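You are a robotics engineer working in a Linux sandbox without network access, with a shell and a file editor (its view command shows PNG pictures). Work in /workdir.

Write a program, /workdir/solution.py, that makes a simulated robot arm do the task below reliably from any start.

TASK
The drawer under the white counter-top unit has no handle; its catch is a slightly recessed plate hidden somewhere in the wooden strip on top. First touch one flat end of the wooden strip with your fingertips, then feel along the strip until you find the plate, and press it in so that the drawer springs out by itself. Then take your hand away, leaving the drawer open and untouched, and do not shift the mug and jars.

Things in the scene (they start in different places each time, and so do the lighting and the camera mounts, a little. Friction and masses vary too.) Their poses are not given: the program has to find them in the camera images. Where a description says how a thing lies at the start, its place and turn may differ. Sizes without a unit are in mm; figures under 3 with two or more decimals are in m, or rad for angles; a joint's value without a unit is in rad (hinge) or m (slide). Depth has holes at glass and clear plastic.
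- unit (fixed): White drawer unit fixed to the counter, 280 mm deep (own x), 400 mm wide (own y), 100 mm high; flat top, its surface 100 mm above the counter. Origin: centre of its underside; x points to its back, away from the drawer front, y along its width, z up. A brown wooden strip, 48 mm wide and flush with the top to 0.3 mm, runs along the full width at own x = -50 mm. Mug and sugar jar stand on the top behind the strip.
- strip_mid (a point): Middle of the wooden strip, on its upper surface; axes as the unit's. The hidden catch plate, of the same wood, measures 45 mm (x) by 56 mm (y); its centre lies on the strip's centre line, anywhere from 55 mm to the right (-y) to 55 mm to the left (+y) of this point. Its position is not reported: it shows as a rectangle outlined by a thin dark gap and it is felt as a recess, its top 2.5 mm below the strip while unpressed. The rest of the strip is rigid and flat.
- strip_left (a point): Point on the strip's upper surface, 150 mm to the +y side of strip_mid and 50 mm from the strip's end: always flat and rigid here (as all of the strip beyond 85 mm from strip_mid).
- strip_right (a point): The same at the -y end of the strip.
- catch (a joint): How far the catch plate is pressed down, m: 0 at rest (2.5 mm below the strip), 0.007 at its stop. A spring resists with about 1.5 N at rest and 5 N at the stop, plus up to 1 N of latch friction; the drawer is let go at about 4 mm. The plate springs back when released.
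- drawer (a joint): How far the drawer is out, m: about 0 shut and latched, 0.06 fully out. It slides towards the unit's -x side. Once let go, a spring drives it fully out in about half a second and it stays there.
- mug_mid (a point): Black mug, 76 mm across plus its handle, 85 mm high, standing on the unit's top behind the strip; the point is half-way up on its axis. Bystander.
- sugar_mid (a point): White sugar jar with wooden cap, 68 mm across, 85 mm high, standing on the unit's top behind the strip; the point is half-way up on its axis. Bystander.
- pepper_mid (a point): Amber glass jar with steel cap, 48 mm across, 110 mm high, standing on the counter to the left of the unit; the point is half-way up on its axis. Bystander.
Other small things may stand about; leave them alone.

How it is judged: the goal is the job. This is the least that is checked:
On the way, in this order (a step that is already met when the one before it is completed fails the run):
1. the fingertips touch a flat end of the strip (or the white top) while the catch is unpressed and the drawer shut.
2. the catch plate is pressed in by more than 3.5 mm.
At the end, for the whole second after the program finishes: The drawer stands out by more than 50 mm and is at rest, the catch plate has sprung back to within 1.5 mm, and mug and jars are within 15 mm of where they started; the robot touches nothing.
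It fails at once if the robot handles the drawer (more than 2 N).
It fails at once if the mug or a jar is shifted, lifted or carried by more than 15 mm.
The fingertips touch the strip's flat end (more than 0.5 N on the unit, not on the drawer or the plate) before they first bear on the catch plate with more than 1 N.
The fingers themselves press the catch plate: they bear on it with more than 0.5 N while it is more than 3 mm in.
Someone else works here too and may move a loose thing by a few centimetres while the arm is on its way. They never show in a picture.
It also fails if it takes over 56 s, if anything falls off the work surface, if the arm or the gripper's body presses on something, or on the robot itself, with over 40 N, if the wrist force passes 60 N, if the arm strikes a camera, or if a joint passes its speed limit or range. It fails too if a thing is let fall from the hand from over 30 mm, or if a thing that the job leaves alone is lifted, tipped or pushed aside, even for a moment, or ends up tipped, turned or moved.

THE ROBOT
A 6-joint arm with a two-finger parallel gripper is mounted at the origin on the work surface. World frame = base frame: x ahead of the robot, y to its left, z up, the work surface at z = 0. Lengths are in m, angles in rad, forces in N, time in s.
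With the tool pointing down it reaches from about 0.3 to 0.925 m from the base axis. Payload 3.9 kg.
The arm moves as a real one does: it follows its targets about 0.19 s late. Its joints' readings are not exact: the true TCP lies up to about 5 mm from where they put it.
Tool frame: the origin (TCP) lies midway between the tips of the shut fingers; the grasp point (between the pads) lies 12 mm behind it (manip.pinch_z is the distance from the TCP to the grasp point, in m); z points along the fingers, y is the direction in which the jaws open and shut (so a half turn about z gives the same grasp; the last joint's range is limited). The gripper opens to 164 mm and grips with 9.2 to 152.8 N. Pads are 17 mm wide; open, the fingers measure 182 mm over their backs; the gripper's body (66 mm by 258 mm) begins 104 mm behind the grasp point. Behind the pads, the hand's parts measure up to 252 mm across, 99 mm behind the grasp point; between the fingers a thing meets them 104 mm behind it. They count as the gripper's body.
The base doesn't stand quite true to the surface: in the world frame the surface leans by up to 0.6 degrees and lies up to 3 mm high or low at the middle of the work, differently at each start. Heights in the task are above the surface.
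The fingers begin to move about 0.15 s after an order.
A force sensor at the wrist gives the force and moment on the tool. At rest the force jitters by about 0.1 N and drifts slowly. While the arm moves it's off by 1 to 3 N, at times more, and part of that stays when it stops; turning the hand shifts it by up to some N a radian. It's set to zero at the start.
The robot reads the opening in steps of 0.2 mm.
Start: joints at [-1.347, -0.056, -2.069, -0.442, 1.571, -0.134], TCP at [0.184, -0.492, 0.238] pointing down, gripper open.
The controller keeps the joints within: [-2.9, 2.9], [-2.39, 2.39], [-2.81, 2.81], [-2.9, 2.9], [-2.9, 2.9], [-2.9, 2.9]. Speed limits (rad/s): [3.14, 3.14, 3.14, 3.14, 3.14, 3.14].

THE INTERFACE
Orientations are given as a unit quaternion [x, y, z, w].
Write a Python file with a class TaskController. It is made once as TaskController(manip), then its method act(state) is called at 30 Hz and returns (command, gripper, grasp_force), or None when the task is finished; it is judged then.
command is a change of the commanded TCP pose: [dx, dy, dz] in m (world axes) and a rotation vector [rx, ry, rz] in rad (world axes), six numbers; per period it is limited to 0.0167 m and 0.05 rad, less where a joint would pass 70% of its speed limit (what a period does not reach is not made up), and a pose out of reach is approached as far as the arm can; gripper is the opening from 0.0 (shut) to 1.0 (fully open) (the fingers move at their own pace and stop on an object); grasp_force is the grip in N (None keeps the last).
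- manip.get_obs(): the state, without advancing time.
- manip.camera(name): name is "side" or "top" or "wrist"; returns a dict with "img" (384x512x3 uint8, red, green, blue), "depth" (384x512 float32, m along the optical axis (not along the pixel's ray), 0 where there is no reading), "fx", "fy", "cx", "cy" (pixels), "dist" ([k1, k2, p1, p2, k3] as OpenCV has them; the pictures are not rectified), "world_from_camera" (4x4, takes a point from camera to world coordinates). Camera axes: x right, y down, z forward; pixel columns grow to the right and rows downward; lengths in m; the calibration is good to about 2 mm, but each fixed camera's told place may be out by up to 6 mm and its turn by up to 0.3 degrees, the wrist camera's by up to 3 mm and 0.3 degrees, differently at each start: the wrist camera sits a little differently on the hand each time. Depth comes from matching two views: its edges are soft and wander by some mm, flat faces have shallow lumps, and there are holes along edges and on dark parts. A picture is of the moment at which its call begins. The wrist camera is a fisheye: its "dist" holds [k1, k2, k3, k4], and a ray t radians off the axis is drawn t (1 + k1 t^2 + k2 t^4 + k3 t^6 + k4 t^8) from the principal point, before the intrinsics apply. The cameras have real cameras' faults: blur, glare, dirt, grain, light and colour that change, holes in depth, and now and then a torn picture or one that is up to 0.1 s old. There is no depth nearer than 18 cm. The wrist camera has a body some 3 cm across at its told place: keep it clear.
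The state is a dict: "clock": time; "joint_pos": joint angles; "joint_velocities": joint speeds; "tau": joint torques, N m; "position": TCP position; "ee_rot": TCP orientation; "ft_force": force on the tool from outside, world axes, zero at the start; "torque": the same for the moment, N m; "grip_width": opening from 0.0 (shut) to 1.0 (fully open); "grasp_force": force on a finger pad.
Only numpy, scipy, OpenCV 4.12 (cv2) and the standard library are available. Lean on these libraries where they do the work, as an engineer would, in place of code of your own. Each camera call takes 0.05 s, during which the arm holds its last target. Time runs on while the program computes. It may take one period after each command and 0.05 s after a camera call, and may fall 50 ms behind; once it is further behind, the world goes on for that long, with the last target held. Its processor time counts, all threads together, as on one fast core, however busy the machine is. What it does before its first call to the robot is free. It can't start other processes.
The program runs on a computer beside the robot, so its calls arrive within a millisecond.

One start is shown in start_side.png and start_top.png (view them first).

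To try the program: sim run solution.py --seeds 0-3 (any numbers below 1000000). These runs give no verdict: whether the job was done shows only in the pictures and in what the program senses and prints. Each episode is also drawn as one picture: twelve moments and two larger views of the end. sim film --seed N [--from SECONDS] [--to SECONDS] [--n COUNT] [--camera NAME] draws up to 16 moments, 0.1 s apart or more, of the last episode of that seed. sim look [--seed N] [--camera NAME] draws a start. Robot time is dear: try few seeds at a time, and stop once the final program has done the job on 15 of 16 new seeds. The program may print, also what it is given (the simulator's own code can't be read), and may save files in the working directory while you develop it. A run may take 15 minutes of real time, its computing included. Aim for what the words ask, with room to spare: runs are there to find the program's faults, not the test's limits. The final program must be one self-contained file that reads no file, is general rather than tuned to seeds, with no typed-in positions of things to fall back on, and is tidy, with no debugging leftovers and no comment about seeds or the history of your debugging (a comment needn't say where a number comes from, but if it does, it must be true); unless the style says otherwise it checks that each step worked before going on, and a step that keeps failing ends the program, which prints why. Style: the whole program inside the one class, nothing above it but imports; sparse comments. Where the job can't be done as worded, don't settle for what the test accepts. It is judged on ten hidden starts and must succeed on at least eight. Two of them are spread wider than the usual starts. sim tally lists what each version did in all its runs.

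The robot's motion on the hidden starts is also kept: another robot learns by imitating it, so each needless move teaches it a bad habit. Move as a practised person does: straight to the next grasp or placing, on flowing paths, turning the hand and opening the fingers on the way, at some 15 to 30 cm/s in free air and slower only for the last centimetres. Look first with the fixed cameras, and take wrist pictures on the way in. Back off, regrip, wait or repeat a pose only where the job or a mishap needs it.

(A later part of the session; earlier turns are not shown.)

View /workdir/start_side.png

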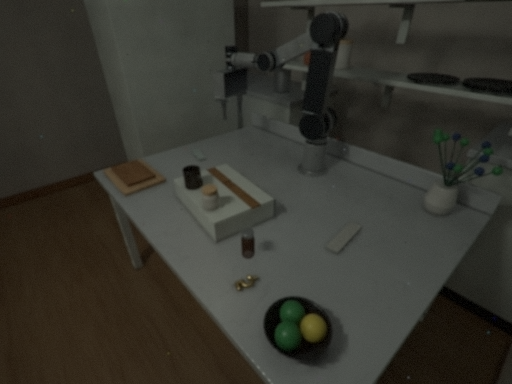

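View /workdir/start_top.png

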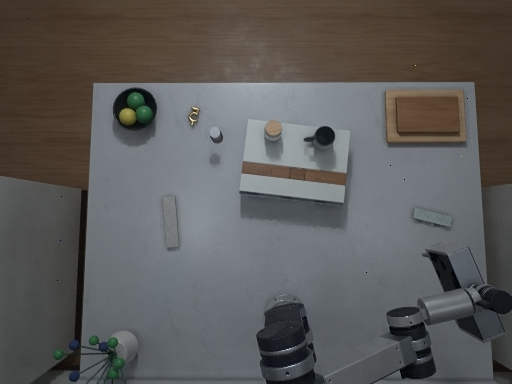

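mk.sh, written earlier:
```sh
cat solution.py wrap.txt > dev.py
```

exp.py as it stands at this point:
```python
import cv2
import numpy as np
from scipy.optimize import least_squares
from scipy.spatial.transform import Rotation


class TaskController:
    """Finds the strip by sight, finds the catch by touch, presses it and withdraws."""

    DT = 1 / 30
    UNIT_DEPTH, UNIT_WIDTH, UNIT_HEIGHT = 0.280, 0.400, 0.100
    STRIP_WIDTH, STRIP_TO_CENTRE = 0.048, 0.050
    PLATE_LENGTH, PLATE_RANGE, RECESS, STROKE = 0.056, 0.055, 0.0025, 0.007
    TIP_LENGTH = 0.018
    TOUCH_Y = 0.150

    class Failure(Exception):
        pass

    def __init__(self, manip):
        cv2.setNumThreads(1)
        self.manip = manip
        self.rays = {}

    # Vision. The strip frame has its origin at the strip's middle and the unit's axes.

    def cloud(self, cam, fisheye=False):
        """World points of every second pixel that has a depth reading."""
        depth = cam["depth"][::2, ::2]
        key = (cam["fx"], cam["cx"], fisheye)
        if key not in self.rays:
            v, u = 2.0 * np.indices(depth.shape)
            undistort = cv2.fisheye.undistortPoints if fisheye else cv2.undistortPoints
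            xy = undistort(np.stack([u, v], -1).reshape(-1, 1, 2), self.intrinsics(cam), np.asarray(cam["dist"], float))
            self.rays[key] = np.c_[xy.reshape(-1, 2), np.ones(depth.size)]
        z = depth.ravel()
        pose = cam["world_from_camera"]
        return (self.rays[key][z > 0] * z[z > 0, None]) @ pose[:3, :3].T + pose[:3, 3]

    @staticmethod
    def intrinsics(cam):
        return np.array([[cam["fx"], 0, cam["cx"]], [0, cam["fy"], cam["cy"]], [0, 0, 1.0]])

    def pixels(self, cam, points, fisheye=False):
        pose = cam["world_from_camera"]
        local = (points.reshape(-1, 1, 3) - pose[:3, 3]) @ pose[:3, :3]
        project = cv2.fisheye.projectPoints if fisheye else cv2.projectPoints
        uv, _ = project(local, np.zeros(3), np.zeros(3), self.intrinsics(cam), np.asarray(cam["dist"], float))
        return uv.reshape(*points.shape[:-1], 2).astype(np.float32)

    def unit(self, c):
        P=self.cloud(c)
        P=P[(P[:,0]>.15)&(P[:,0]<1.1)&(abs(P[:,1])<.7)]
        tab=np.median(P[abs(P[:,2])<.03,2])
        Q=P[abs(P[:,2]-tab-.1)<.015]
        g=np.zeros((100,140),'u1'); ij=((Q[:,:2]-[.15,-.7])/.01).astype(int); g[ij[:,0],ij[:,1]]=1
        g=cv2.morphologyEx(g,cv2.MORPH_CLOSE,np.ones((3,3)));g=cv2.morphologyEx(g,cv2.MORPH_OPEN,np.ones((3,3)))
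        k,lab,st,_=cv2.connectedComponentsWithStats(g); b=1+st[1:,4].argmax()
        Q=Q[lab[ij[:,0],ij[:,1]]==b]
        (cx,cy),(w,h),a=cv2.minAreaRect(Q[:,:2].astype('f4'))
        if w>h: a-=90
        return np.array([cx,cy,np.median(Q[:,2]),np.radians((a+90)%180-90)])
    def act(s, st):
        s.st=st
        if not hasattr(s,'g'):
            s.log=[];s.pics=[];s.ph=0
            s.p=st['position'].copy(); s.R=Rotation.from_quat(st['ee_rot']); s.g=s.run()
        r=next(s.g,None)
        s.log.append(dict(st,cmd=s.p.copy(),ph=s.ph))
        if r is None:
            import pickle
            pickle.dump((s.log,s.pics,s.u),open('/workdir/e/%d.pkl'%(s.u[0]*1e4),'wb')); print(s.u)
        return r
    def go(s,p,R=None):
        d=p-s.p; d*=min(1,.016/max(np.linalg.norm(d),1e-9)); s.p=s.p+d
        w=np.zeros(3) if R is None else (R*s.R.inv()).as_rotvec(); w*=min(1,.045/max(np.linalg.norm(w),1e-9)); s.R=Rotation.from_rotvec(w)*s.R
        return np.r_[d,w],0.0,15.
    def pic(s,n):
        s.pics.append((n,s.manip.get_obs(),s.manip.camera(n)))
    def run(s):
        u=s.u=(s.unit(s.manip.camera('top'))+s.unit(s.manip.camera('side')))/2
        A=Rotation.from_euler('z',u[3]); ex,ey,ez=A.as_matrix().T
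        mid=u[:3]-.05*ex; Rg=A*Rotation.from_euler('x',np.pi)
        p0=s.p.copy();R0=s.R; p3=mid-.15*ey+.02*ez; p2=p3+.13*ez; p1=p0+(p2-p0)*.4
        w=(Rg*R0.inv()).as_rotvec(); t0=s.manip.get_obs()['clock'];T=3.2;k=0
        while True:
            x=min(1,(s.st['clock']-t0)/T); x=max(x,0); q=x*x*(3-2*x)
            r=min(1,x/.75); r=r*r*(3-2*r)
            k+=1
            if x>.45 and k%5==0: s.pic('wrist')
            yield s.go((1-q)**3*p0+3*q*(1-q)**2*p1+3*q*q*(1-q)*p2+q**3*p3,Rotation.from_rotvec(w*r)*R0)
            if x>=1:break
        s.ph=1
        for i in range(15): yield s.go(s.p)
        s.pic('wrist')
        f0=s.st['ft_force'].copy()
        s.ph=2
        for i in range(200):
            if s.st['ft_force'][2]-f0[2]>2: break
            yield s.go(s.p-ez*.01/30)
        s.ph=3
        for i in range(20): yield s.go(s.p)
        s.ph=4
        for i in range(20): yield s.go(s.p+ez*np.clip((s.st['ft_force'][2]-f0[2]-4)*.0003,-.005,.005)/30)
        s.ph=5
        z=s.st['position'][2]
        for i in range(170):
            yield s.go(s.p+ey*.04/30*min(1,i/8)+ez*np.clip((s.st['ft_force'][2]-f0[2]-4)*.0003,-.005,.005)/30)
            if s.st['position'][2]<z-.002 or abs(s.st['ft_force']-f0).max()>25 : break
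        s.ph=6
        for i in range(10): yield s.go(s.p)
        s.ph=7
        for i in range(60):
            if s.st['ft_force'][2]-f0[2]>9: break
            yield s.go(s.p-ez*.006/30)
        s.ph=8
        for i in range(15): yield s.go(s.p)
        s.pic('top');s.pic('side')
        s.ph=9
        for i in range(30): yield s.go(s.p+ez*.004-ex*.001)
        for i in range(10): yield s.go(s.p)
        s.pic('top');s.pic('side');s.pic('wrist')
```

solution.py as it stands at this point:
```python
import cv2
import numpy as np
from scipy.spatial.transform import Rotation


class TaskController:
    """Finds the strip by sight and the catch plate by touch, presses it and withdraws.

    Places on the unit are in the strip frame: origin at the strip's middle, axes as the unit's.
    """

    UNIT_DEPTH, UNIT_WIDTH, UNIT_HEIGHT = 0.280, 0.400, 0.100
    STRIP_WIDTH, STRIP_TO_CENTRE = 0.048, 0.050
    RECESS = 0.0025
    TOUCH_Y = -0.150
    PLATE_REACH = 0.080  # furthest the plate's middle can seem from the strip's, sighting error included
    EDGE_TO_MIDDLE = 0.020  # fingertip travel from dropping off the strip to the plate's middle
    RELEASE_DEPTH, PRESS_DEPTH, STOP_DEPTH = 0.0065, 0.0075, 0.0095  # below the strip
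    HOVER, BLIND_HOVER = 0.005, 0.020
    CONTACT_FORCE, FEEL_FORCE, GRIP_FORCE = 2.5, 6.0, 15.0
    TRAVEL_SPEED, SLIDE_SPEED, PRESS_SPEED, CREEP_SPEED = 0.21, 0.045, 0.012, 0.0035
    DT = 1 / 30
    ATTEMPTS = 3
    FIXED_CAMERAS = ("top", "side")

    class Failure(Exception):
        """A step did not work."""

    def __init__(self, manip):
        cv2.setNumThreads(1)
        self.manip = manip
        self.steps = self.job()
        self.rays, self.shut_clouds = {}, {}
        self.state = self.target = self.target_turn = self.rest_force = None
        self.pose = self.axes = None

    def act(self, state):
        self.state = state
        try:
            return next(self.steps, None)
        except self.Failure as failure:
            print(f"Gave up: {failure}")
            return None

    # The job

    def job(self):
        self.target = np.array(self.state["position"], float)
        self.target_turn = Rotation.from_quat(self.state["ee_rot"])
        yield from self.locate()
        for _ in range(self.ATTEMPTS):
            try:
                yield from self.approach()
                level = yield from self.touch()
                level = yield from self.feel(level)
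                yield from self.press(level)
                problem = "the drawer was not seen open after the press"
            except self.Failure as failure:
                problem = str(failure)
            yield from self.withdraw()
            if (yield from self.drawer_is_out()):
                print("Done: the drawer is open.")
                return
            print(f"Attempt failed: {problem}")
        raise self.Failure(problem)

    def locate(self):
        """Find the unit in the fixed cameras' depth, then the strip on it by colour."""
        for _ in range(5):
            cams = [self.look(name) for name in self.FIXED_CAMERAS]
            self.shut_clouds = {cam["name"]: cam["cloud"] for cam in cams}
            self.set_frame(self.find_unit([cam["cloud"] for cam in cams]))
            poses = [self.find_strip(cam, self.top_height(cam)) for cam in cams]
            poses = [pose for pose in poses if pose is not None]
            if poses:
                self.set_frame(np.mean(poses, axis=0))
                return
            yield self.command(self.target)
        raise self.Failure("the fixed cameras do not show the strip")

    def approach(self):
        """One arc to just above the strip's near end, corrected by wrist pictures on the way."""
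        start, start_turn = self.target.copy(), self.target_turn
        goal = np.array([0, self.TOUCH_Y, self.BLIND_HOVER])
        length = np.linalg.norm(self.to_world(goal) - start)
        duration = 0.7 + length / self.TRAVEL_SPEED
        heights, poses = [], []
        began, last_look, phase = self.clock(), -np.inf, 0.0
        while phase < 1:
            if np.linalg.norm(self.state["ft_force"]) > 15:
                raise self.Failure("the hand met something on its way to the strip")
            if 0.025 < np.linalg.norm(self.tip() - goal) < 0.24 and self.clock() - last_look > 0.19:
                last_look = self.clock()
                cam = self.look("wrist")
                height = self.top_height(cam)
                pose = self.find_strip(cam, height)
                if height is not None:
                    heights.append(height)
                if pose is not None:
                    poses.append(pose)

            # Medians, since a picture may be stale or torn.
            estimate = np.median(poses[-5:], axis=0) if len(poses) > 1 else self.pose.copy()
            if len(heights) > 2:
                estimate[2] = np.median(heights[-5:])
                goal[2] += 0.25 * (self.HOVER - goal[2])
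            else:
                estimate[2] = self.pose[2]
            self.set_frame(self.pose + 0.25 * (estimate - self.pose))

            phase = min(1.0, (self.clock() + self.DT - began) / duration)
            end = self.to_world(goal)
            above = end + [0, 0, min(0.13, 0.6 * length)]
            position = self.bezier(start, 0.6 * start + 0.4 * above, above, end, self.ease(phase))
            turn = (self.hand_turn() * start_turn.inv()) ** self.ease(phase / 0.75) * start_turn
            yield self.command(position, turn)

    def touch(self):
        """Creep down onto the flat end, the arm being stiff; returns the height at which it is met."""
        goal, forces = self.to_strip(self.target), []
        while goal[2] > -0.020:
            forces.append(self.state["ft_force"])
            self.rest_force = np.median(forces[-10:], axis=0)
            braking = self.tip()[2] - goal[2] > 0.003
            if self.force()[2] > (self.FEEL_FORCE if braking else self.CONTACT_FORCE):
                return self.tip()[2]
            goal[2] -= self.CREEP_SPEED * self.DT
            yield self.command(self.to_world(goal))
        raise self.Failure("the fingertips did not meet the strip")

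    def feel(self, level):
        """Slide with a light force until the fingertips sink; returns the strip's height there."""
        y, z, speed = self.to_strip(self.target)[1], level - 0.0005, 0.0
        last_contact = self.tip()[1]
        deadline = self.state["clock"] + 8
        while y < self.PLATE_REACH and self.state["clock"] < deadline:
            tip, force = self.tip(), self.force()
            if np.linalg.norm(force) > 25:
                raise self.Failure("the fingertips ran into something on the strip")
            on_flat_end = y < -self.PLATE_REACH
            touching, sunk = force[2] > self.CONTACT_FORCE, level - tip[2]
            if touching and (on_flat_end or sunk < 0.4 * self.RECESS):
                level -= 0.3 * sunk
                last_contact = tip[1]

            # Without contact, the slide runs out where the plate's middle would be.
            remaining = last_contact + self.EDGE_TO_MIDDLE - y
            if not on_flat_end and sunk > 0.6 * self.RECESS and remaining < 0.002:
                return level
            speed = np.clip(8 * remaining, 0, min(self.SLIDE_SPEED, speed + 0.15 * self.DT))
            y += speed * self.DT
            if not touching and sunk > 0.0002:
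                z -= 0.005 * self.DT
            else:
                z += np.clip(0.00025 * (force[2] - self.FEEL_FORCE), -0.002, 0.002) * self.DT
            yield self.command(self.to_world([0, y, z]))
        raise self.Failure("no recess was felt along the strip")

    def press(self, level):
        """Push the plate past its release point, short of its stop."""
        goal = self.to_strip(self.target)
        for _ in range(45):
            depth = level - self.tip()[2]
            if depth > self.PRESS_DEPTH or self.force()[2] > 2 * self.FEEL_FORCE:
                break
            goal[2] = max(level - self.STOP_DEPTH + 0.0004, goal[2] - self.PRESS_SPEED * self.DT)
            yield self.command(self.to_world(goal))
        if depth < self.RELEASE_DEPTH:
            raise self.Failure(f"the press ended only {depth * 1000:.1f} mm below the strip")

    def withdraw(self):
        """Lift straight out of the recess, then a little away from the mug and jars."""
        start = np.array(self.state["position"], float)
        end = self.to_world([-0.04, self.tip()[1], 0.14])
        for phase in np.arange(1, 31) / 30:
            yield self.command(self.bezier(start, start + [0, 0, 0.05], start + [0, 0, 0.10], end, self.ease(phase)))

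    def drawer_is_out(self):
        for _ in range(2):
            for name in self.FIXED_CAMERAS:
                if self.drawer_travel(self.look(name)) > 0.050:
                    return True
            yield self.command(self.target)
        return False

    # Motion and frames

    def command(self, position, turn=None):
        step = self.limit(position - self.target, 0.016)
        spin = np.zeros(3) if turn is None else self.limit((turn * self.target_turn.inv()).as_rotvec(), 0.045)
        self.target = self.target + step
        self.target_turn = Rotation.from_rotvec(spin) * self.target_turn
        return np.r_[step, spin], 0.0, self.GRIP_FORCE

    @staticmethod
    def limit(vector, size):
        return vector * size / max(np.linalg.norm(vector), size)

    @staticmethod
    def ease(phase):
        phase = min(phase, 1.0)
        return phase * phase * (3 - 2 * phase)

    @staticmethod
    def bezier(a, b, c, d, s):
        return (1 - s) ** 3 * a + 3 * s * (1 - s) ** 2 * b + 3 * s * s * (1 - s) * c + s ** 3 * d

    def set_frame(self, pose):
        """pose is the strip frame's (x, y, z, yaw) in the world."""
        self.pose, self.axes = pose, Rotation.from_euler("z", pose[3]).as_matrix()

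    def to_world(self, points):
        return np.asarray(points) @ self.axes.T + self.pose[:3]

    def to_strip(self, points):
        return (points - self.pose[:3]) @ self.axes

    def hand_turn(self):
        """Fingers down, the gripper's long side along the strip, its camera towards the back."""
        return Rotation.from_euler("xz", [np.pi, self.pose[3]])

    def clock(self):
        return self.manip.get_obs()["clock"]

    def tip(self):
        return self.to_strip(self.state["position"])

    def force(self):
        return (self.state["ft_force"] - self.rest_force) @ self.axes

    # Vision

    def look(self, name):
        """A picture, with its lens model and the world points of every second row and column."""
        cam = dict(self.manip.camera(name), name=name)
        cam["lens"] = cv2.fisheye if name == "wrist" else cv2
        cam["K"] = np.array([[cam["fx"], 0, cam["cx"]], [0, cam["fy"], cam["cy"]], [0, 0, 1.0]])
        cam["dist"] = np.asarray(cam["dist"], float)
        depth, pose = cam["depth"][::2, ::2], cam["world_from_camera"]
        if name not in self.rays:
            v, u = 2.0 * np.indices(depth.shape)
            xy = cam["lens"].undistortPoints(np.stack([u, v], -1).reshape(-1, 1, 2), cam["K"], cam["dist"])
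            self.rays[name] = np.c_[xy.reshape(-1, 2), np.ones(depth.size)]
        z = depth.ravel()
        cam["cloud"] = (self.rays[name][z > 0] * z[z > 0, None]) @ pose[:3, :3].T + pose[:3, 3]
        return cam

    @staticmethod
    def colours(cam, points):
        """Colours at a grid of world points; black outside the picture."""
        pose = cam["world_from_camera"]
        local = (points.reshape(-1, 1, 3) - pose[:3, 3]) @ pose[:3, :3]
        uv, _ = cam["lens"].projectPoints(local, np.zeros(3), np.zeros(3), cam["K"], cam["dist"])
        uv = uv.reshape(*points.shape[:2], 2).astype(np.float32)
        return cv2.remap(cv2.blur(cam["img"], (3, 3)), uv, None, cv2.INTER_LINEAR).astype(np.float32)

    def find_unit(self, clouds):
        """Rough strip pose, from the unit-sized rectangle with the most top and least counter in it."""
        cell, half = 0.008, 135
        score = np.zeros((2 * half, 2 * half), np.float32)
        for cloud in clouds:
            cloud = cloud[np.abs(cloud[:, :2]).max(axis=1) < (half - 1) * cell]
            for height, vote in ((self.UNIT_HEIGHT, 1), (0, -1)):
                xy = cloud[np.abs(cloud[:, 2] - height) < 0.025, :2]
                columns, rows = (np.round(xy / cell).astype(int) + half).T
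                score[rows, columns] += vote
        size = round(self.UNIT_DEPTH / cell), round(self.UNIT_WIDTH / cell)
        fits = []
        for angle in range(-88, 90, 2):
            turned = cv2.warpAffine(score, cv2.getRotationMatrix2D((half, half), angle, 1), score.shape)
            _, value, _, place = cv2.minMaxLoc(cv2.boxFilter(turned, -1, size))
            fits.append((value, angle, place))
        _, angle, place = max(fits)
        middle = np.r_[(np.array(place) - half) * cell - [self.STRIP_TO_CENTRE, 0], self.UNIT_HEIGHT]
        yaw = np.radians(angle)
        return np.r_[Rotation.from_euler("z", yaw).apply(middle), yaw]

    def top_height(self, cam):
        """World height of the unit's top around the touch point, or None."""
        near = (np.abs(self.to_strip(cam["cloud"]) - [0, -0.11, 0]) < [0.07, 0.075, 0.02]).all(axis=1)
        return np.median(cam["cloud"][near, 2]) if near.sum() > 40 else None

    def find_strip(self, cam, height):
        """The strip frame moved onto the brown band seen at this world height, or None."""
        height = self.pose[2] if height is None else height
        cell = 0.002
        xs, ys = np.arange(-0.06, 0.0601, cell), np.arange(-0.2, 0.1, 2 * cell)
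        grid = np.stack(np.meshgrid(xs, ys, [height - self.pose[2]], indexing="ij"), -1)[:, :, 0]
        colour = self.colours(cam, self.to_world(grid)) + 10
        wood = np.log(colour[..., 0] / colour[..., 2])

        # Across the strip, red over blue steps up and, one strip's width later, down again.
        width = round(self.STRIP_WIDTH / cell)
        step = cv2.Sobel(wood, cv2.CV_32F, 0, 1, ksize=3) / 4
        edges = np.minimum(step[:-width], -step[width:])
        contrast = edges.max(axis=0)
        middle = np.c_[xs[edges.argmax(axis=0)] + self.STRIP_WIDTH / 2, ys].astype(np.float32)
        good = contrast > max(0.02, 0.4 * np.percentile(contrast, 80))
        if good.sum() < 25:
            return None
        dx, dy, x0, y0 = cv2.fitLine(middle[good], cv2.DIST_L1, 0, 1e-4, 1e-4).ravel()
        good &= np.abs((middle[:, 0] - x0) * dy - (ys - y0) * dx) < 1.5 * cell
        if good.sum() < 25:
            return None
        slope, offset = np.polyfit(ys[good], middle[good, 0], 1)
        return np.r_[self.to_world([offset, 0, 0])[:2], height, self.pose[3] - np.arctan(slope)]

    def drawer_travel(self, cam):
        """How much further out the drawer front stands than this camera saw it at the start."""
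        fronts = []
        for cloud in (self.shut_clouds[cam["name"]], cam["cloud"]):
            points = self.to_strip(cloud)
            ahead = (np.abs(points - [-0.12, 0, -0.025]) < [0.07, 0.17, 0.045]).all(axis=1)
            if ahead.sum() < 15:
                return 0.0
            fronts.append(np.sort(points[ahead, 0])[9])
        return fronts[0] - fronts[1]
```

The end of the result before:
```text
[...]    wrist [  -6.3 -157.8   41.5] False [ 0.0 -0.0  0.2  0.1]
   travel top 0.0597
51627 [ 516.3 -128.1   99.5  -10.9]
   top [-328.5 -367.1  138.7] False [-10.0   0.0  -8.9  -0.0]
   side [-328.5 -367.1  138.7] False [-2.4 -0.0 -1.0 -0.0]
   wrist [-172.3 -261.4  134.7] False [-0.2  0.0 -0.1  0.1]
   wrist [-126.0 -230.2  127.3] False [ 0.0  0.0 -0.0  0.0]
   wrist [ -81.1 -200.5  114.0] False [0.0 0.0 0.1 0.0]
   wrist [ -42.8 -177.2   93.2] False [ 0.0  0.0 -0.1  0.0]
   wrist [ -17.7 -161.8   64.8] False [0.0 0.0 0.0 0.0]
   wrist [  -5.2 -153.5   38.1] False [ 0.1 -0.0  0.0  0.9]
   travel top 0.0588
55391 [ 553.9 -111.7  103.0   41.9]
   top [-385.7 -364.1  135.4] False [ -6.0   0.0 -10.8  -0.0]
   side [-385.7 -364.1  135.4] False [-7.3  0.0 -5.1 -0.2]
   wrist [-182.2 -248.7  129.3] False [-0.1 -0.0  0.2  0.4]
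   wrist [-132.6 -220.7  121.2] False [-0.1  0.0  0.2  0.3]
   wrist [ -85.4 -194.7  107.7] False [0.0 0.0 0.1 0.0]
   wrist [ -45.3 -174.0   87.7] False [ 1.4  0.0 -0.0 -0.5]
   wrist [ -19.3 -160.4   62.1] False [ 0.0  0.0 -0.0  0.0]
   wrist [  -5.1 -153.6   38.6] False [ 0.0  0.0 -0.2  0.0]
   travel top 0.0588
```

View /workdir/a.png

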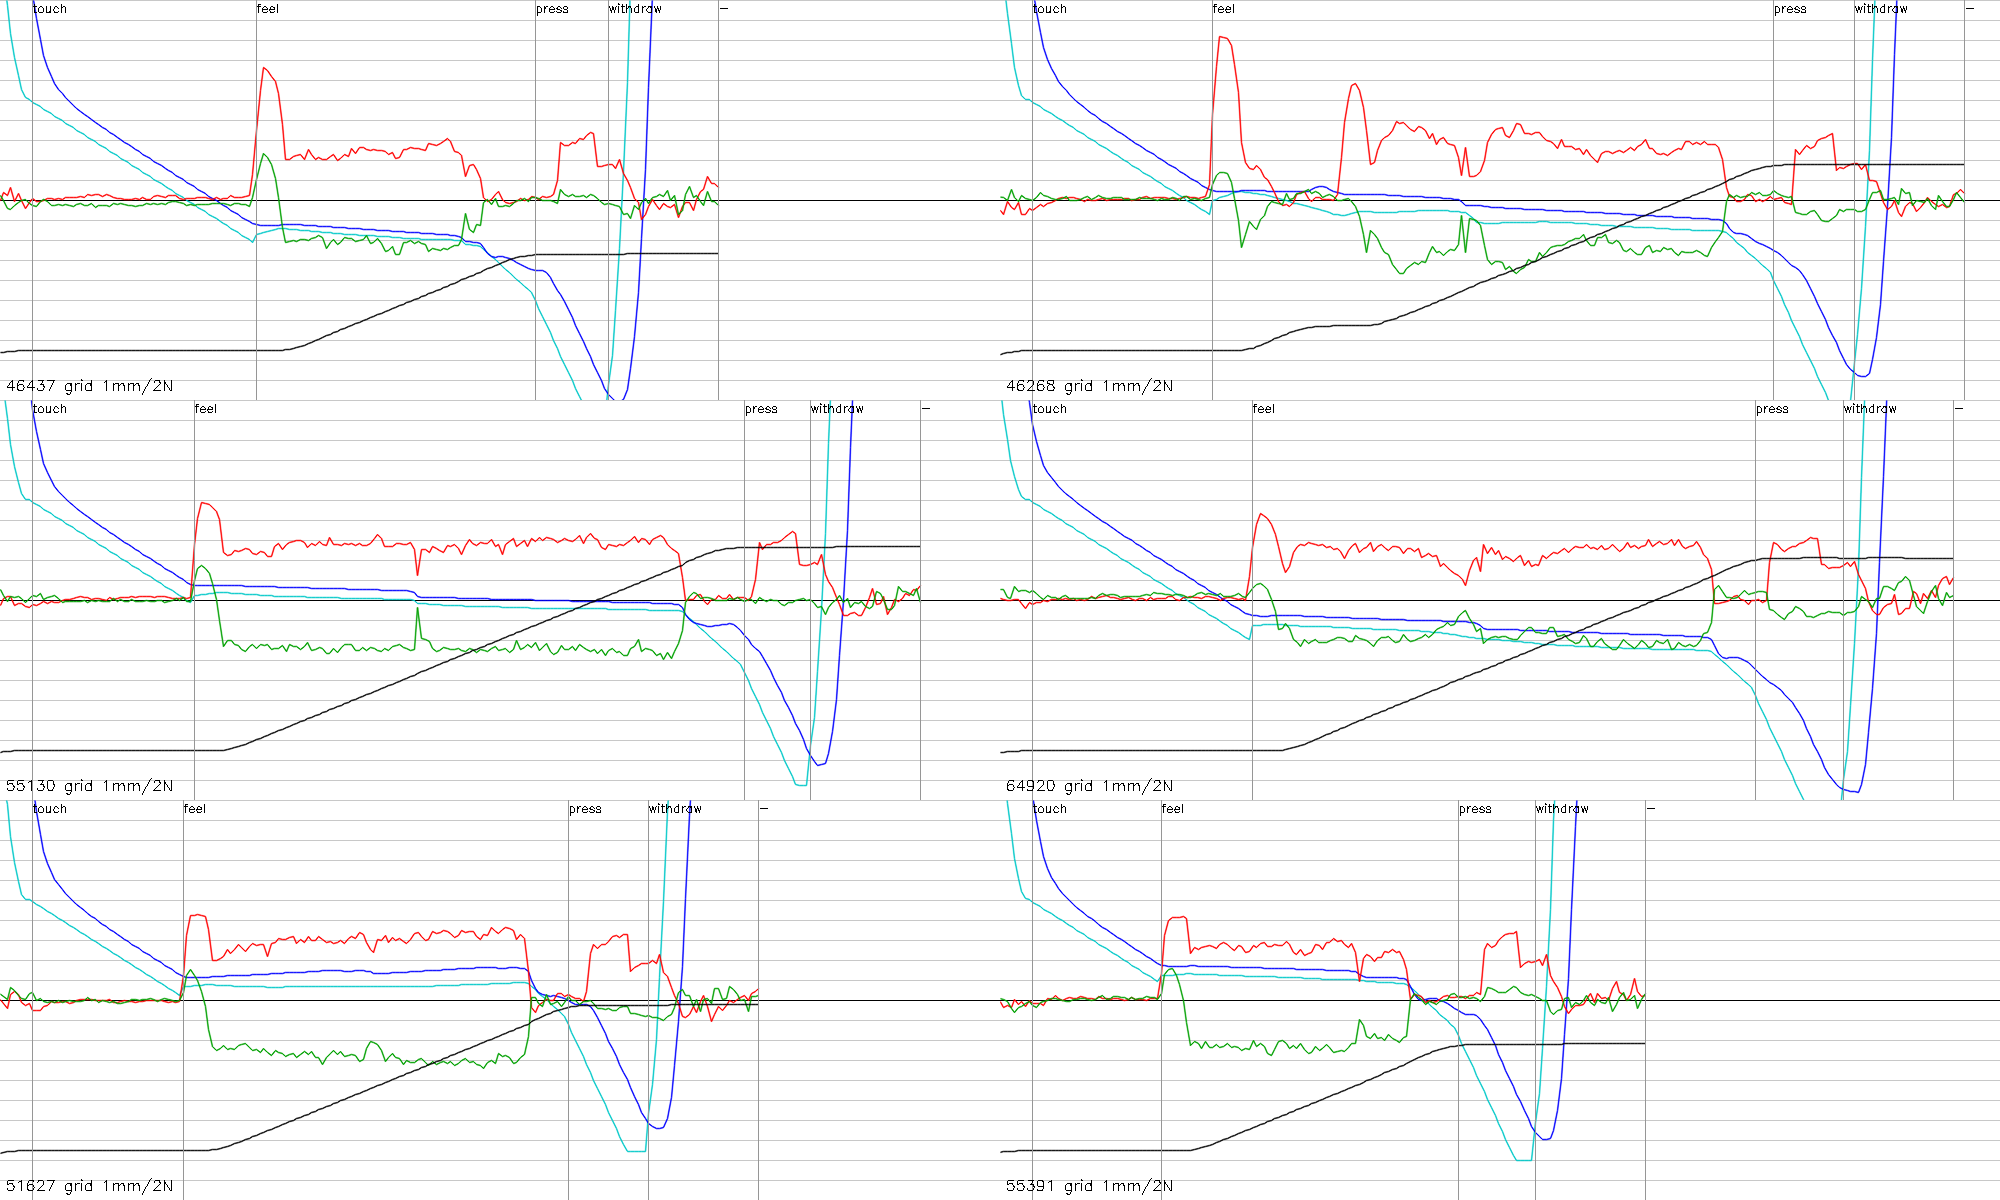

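```bash
cd /workdir; python3 - <<'E'
s=open('solution.py').read()
def r(a,b):
    global s
    assert s.count(a)==1,a
    s=s.replace(a,b)
r("""    TRAVEL_SPEED, SLIDE_SPEED, PRESS_SPEED, CREEP_SPEED = 0.21, 0.045, 0.012, 0.0035
""","""    TRAVEL_SPEED, SLIDE_SPEED, PRESS_SPEED = 0.21, 0.045, 0.012
    CREEP_PER_REACH = 0.0063  # touch-down speed per metre of reach: the arm is stiffer near its base
""")
r('''"""Creep down onto the flat end, the arm being stiff; returns the height at which it is met."""
        goal, forces = self.to_strip(self.target), []
''','''"""Creep down onto the flat end; returns the height at which it is met."""
        goal, forces = self.to_strip(self.target), []
        speed = self.CREEP_PER_REACH * np.linalg.norm(self.target[:2])
''')
r("goal[2] -= self.CREEP_SPEED * self.DT","goal[2] -= speed * self.DT")
r("if np.linalg.norm(force) > 25:","if -force[1] > 18 or np.linalg.norm(force) > 35:")
r("remaining = last_contact + self.EDGE_TO_MIDDLE - y","remaining = max(last_contact + self.EDGE_TO_MIDDLE, -self.PLATE_REACH) - y")
r("-0.002, 0.002) * self.DT","-0.002, 0.001) * self.DT")
r('''"""The strip frame moved onto the brown band seen at this world height, or None."""''','''"""The strip frame moved onto the brown band, seen at this world height if one is given, or None."""''')
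open('solution.py','w').write(s)
E
sim run solution.py --seeds 100-107 | grep -v drawn
```

```text
seed 100: ran (12.27 s, 0.05 s of it while the program computed)
  peaks (forces smoothed over 0.04 s; joint_speed as a share of its limit): {'wrist_N': 11.57, 'joint_speed': 0.22}
  printed:
    Done: the drawer is open.
seed 101: ran (12.96 s, 0.07 s of it while the program computed)
  peaks (forces smoothed over 0.04 s; joint_speed as a share of its limit): {'wrist_N': 10.37, 'joint_speed': 0.23}
  printed:
    Done: the drawer is open.
seed 102: ran (10.25 s)
  peaks (forces smoothed over 0.04 s; joint_speed as a share of its limit): {'wrist_N': 16.1, 'joint_speed': 0.28}
  printed:
    Done: the drawer is open.
seed 103: ran (9.48 s)
  peaks (forces smoothed over 0.04 s; joint_speed as a share of its limit): {'wrist_N': 12.43, 'joint_speed': 0.23}
  printed:
    Done: the drawer is open.
seed 104: ran (12.72 s)
  peaks (forces smoothed over 0.04 s; joint_speed as a share of its limit): {'wrist_N': 13.39, 'joint_speed': 0.24}
  printed:
    Done: the drawer is open.
seed 105: ran (10.92 s)
  peaks (forces smoothed over 0.04 s; joint_speed as a share of its limit): {'wrist_N': 16.16, 'joint_speed': 0.24}
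  printed:
    Done: the drawer is open.
seed 106: ran (9.82 s)
  peaks (forces smoothed over 0.04 s; joint_speed as a share of its limit): {'wrist_N': 15.29, 'joint_speed': 0.25}
  printed:
    Done: the drawer is open.
seed 107: ran (10.82 s)
  peaks (forces smoothed over 0.04 s; joint_speed as a share of its limit): {'wrist_N': 11.72, 'joint_speed': 0.22}
  printed:
    Done: the drawer is open.
8 run
```

```bash
cd /workdir; sim run solution.py --seeds 108-115 | grep -v drawn; sim tally; python3 - <<'E'
import cv2,glob,numpy as np
L=[]
for s in range(100,116):
    im=cv2.imread(glob.glob('pics/film_*_%d.png'%s)[0]); L.append(np.vstack([cv2.resize(im[675:945,:600],(500,225)),cv2.resize(im[790:1000,770:1070],(500,350))[30:330]]))
cv2.imwrite('a.png',np.vstack([np.hstack(L[i:i+4]) for i in range(0,16,4)]))
E
sim film --seed 103 --from 6.2 --to 9.4 --n 16 --camera side
```

View /workdir/a.png

```text
seed 108: ran (10.28 s)
  peaks (forces smoothed over 0.04 s; joint_speed as a share of its limit): {'wrist_N': 10.93, 'joint_speed': 0.21}
  printed:
    Done: the drawer is open.
seed 109: ran (11.08 s)
  peaks (forces smoothed over 0.04 s; joint_speed as a share of its limit): {'wrist_N': 11.72, 'joint_speed': 0.23}
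  printed:
    Done: the drawer is open.
seed 110: ran (12.72 s)
  peaks (forces smoothed over 0.04 s; joint_speed as a share of its limit): {'wrist_N': 10.96, 'joint_speed': 0.18}
  printed:
    Done: the drawer is open.
seed 111: ran (10.85 s)
  peaks (forces smoothed over 0.04 s; joint_speed as a share of its limit): {'wrist_N': 11.76, 'joint_speed': 0.2}
  printed:
    Done: the drawer is open.
seed 112: stopped at 6.15 s: the force at the wrist passed 60 N (6.15 s)
  peaks (forces smoothed over 0.04 s; joint_speed as a share of its limit): {'wrist_N': 60.49, 'joint_speed': 0.22}
seed 113: ran (12.15 s)
  peaks (forces smoothed over 0.04 s; joint_speed as a share of its limit): {'wrist_N': 14.14, 'joint_speed': 0.2}
  printed:
    Done: the drawer is open.
seed 114: ran (10.42 s)
  peaks (forces smoothed over 0.04 s; joint_speed as a share of its limit): {'wrist_N': 12.28, 'joint_speed': 0.25}
  printed:
    Done: the drawer is open.
seed 115: ran (10.02 s)
  peaks (forces smoothed over 0.04 s; joint_speed as a share of its limit): {'wrist_N': 13.56, 'joint_speed': 0.24}
  printed:
    Done: the drawer is open.
8 run
version 1, grab.py: 1 runs, on seeds 0; peak wrist force 0 N, highest fall 0 mm, largest shift of a thing to be left alone 0 mm
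version 2, grab.py: 11 runs, on seeds 1-11; peak wrist force 0 N, highest fall 0 mm, largest shift of a thing to be left alone 0 mm
version 3, exp.py: 2 runs, on seeds 0-1; peak wrist force 60 N, highest fall 0 mm, largest shift of a thing to be left alone 0 mm
version 4, dev.py: 4 runs, on seeds 0-3; peak wrist force 14 N, highest fall 0 mm, largest shift of a thing to be left alone 0 mm
version 5, dev.py: 6 runs, on seeds 20-25; peak wrist force 0 N, highest fall 0 mm, largest shift of a thing to be left alone 0 mm
version 6, dev.py: 6 runs, on seeds 20-25; peak wrist force 19 N, highest fall 0 mm, largest shift of a thing to be left alone 0 mm
version 7, solution.py as it stands: 16 runs, on seeds 100-115; peak wrist force 60 N, highest fall 0 mm, largest shift of a thing to be left alone 0 mm
picture: /workdir/pics/part_0_103.png
```

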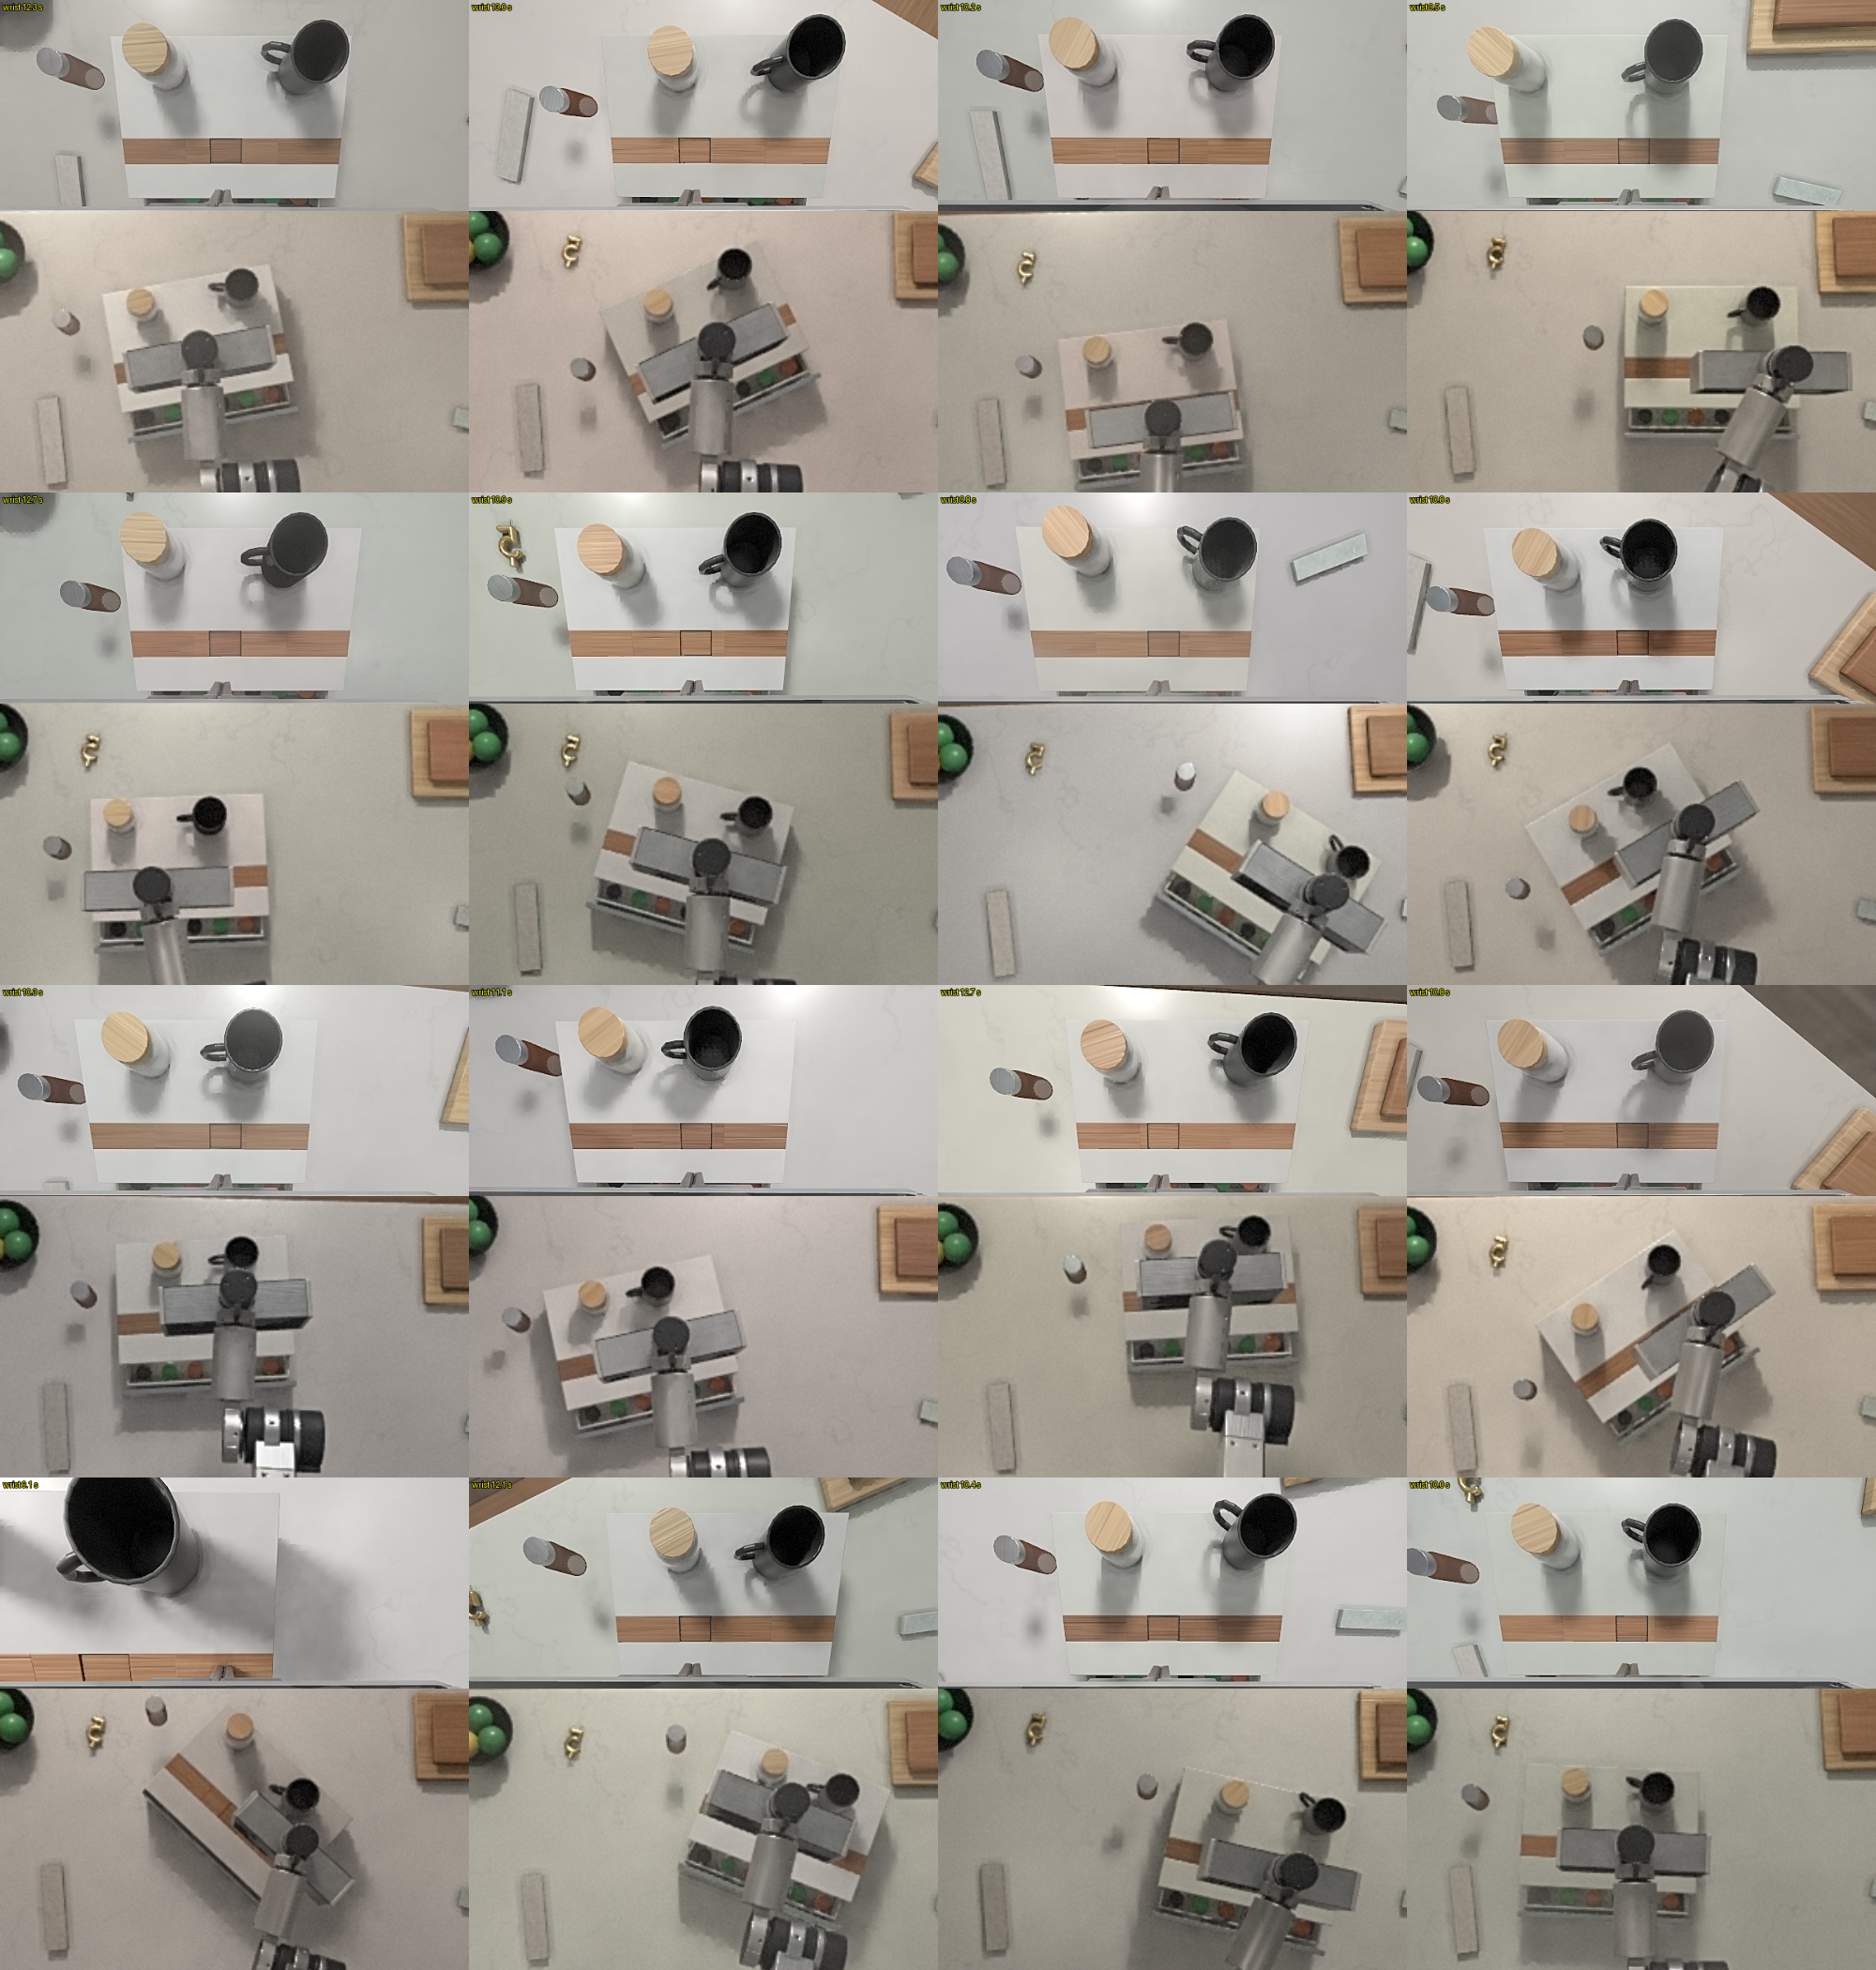

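```bash
cd /workdir; python3 - <<'E'
s=open('wrap.txt').read()
s=s.replace("        if r is None:","        if r is None or np.linalg.norm(st['ft_force'])>40:")
open('wrap.txt','w').write(s)
E
sh mk.sh; sim run dev.py --seeds 112-112 | tee o.txt; cat > t.py <<'E'
import pickle,sys,numpy as np
from scipy.spatial.transform import Rotation
log,pics,u=pickle.load(open('e/%s.pkl'%sys.argv[1],'rb'))
A=Rotation.from_euler('z',u[3]).as_matrix(); mid=u[:3];print(u,np.degrees(u[3]))
np.set_printoptions(precision=2,suppress=True,linewidth=200,floatmode='fixed')
i=[l['ph'] for l in log].index('feel');print(log[i]['joint_pos'],log[i]['position'])
for l in log[i-3:i+int(sys.argv[2])]:
    print(l['ph'],'%.2f'%l['clock'],(l['cmd']-mid)@A*1e3,(l['position']-mid)@A*1e3,l['ft_force']@A,(l['joint_pos']-log[i]['joint_pos'])*1e3)
E
python3 t.py $(awk '$1=="log"{print $2}' o.txt|tail -1) 60
```

```text
seed 112: stopped at 6.15 s: the force at the wrist passed 60 N (6.15 s)
  peaks (forces smoothed over 0.04 s; joint_speed as a share of its limit): {'wrist_N': 60.49, 'joint_speed': 0.22}
  printed:
    log 58616
    log 58616
    log 58616
seed 112 drawn, picture: /workdir/pics/film_47_112.png
1 run
[ 0.58616551  0.03466508  0.10223363 -0.74490216] -42.679749900340084
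[-0.30  0.13 -2.39 -0.94  1.57  0.45] [ 0.48 -0.08  0.10]
touch 5.67 [  -0.00 -150.00   -2.30] [   0.14 -150.09   -1.36] [0.07 0.17 0.07] [-0.01 -0.74  0.37  1.31  0.01  0.00]
touch 5.70 [  -0.00 -150.00   -2.41] [   0.14 -150.09   -1.46] [-0.06  0.06  0.12] [-0.00 -0.45  0.24  0.89  0.01 -0.00]
touch 5.73 [  -0.00 -150.00   -2.51] [   0.16 -150.08   -1.54] [-0.89 -0.29  2.00] [-0.01 -0.18  0.12  0.44  0.01 -0.00]
feel 5.77 [   0.00 -149.83   -2.08] [   0.18 -150.07   -1.59] [-3.99 -1.92  6.47] [0.00 0.00 0.00 0.00 0.00 0.00]
feel 5.80 [   0.00 -149.50   -2.05] [   0.20 -150.06   -1.62] [-6.81 -3.22 10.47] [ 0.00  0.11 -0.15 -0.40 -0.01 -0.00]
feel 5.83 [   0.00 -149.00   -2.02] [   0.20 -150.06   -1.63] [-8.54 -4.25 13.03] [ 0.01  0.18 -0.28 -0.72 -0.03 -0.00]
feel 5.87 [   0.00 -148.33   -1.98] [   0.20 -150.06   -1.63] [-8.33 -4.32 12.51] [ 0.10  0.17 -0.31 -0.79 -0.15  0.01]
feel 5.90 [  -0.00 -147.50   -1.95] [   0.20 -150.06   -1.63] [-7.28 -4.32 11.92] [ 0.25  0.18 -0.31 -0.81 -0.37  0.23]
feel 5.93 [  -0.00 -146.50   -1.92] [   0.18 -150.06   -1.64] [-6.61 -4.83 13.38] [ 0.52  0.23 -0.29 -0.83 -0.78  0.56]
feel 5.97 [  -0.00 -145.33   -1.88] [   0.18 -150.05   -1.65] [-6.60 -5.99 16.08] [ 0.94  0.32 -0.26 -0.94 -1.43  1.06]
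feel 6.00 [  -0.00 -144.00   -1.85] [   0.20 -150.03   -1.67] [-10.03  -9.57  20.10] [ 1.56  0.50 -0.10 -0.95 -2.38  1.78]
feel 6.03 [  -0.00 -142.50   -1.82] [   0.23 -149.99   -1.69] [-16.06 -14.77  27.14] [ 2.42  0.79  0.18 -0.89 -3.69  2.72]
withdraw 6.07 [   0.26 -149.96   -1.24] [   0.26 -149.96   -1.73] [-22.53 -20.56  36.22] [ 3.52  1.14  0.67 -0.52 -5.38  3.89]
withdraw 6.10 [   0.26 -149.96    0.18] [   0.30 -149.91   -1.76] [-29.05 -27.28  45.91] [ 4.86  1.55  1.44  0.23 -7.42  5.32]
withdraw 6.13 [   0.26 -149.96    2.47] [   0.32 -149.89   -1.78] [-32.32 -27.83  49.70] [ 5.96  1.80  2.15  1.14 -9.17  6.62]
```

```bash
cd /workdir; python3 - <<'E'
s=open('solution.py').read()
def r(a,b):
    global s
    assert s.count(a)==1,a
    s=s.replace(a,b)
r("""    Places on the unit are in the strip frame: origin at the strip's middle, axes as the unit's.
""","""    Places on the unit are in the strip frame: origin at the strip's middle, x towards the
    unit's back, y along the strip in the direction of the slide, z up.
""")
r("""        self.pose = self.axes = None
""","""        self.pose = self.axes = None
        self.direction = 1
""")
r("""        yield from self.locate()
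""","""        yield from self.locate()
        self.choose_end()
""")
r('''    def approach(self):
        """One arc to just above the strip's near end,''','''    def choose_end(self):
        """Start at the right end, unless that pushes the fingertips away from the base: they would jam."""
        outward = np.sin(np.arctan2(self.pose[1], self.pose[0]) - self.pose[3])
        self.direction = 1 if outward < 0.3 else -1
        self.set_frame(self.pose)

    def approach(self):
        """One arc to just above the strip's end,''')
r('''        self.pose, self.axes = pose, Rotation.from_euler("z", pose[3]).as_matrix()
''','''        self.pose = pose
        self.axes = Rotation.from_euler("z", pose[3]).as_matrix() * [1, self.direction, 1]
''')
r('''"""pose is the strip frame's (x, y, z, yaw) in the world."""''','''"""pose is the strip's (x, y, z, yaw) in the world."""''')
r("self.pose[3] - np.arctan(slope)]","self.pose[3] - self.direction * np.arctan(slope)]")
r("if -force[1] > 18 or np.linalg.norm(force) > 35:","if np.linalg.norm(force) > 26:")
open('solution.py','w').write(s)
E
sh mk.sh; sim look --seed 200 --camera top; ls -t pics | head -2
for s in $(seq 201 231); do sim look --seed $s --camera top; done > looks.txt; tail -2 looks.txt
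python3 - <<'E'
import cv2,re,numpy as np
L=[]
for l in open('looks.txt'):
    m=re.search(r'/\S+png',l)
    if m:
        im=cv2.imread(m.group()); im=cv2.resize(im,(512,384))[60:290,150:420].copy(); cv2.putText(im,str(201+len(L)),(5,20),0,.7,(0,0,255),2);L.append(im)
L+=[L[0]*0]*(-len(L)%7)
cv2.imwrite('b.png',np.vstack([np.hstack(L[i:i+7]) for i in range(0,len(L),7)]))
E
```

View /workdir/b.png

```text
picture: /workdir/pics/look_1.png
look_1.png
film_47_112.png
picture: /workdir/pics/look_31.png
picture: /workdir/pics/look_32.png
```

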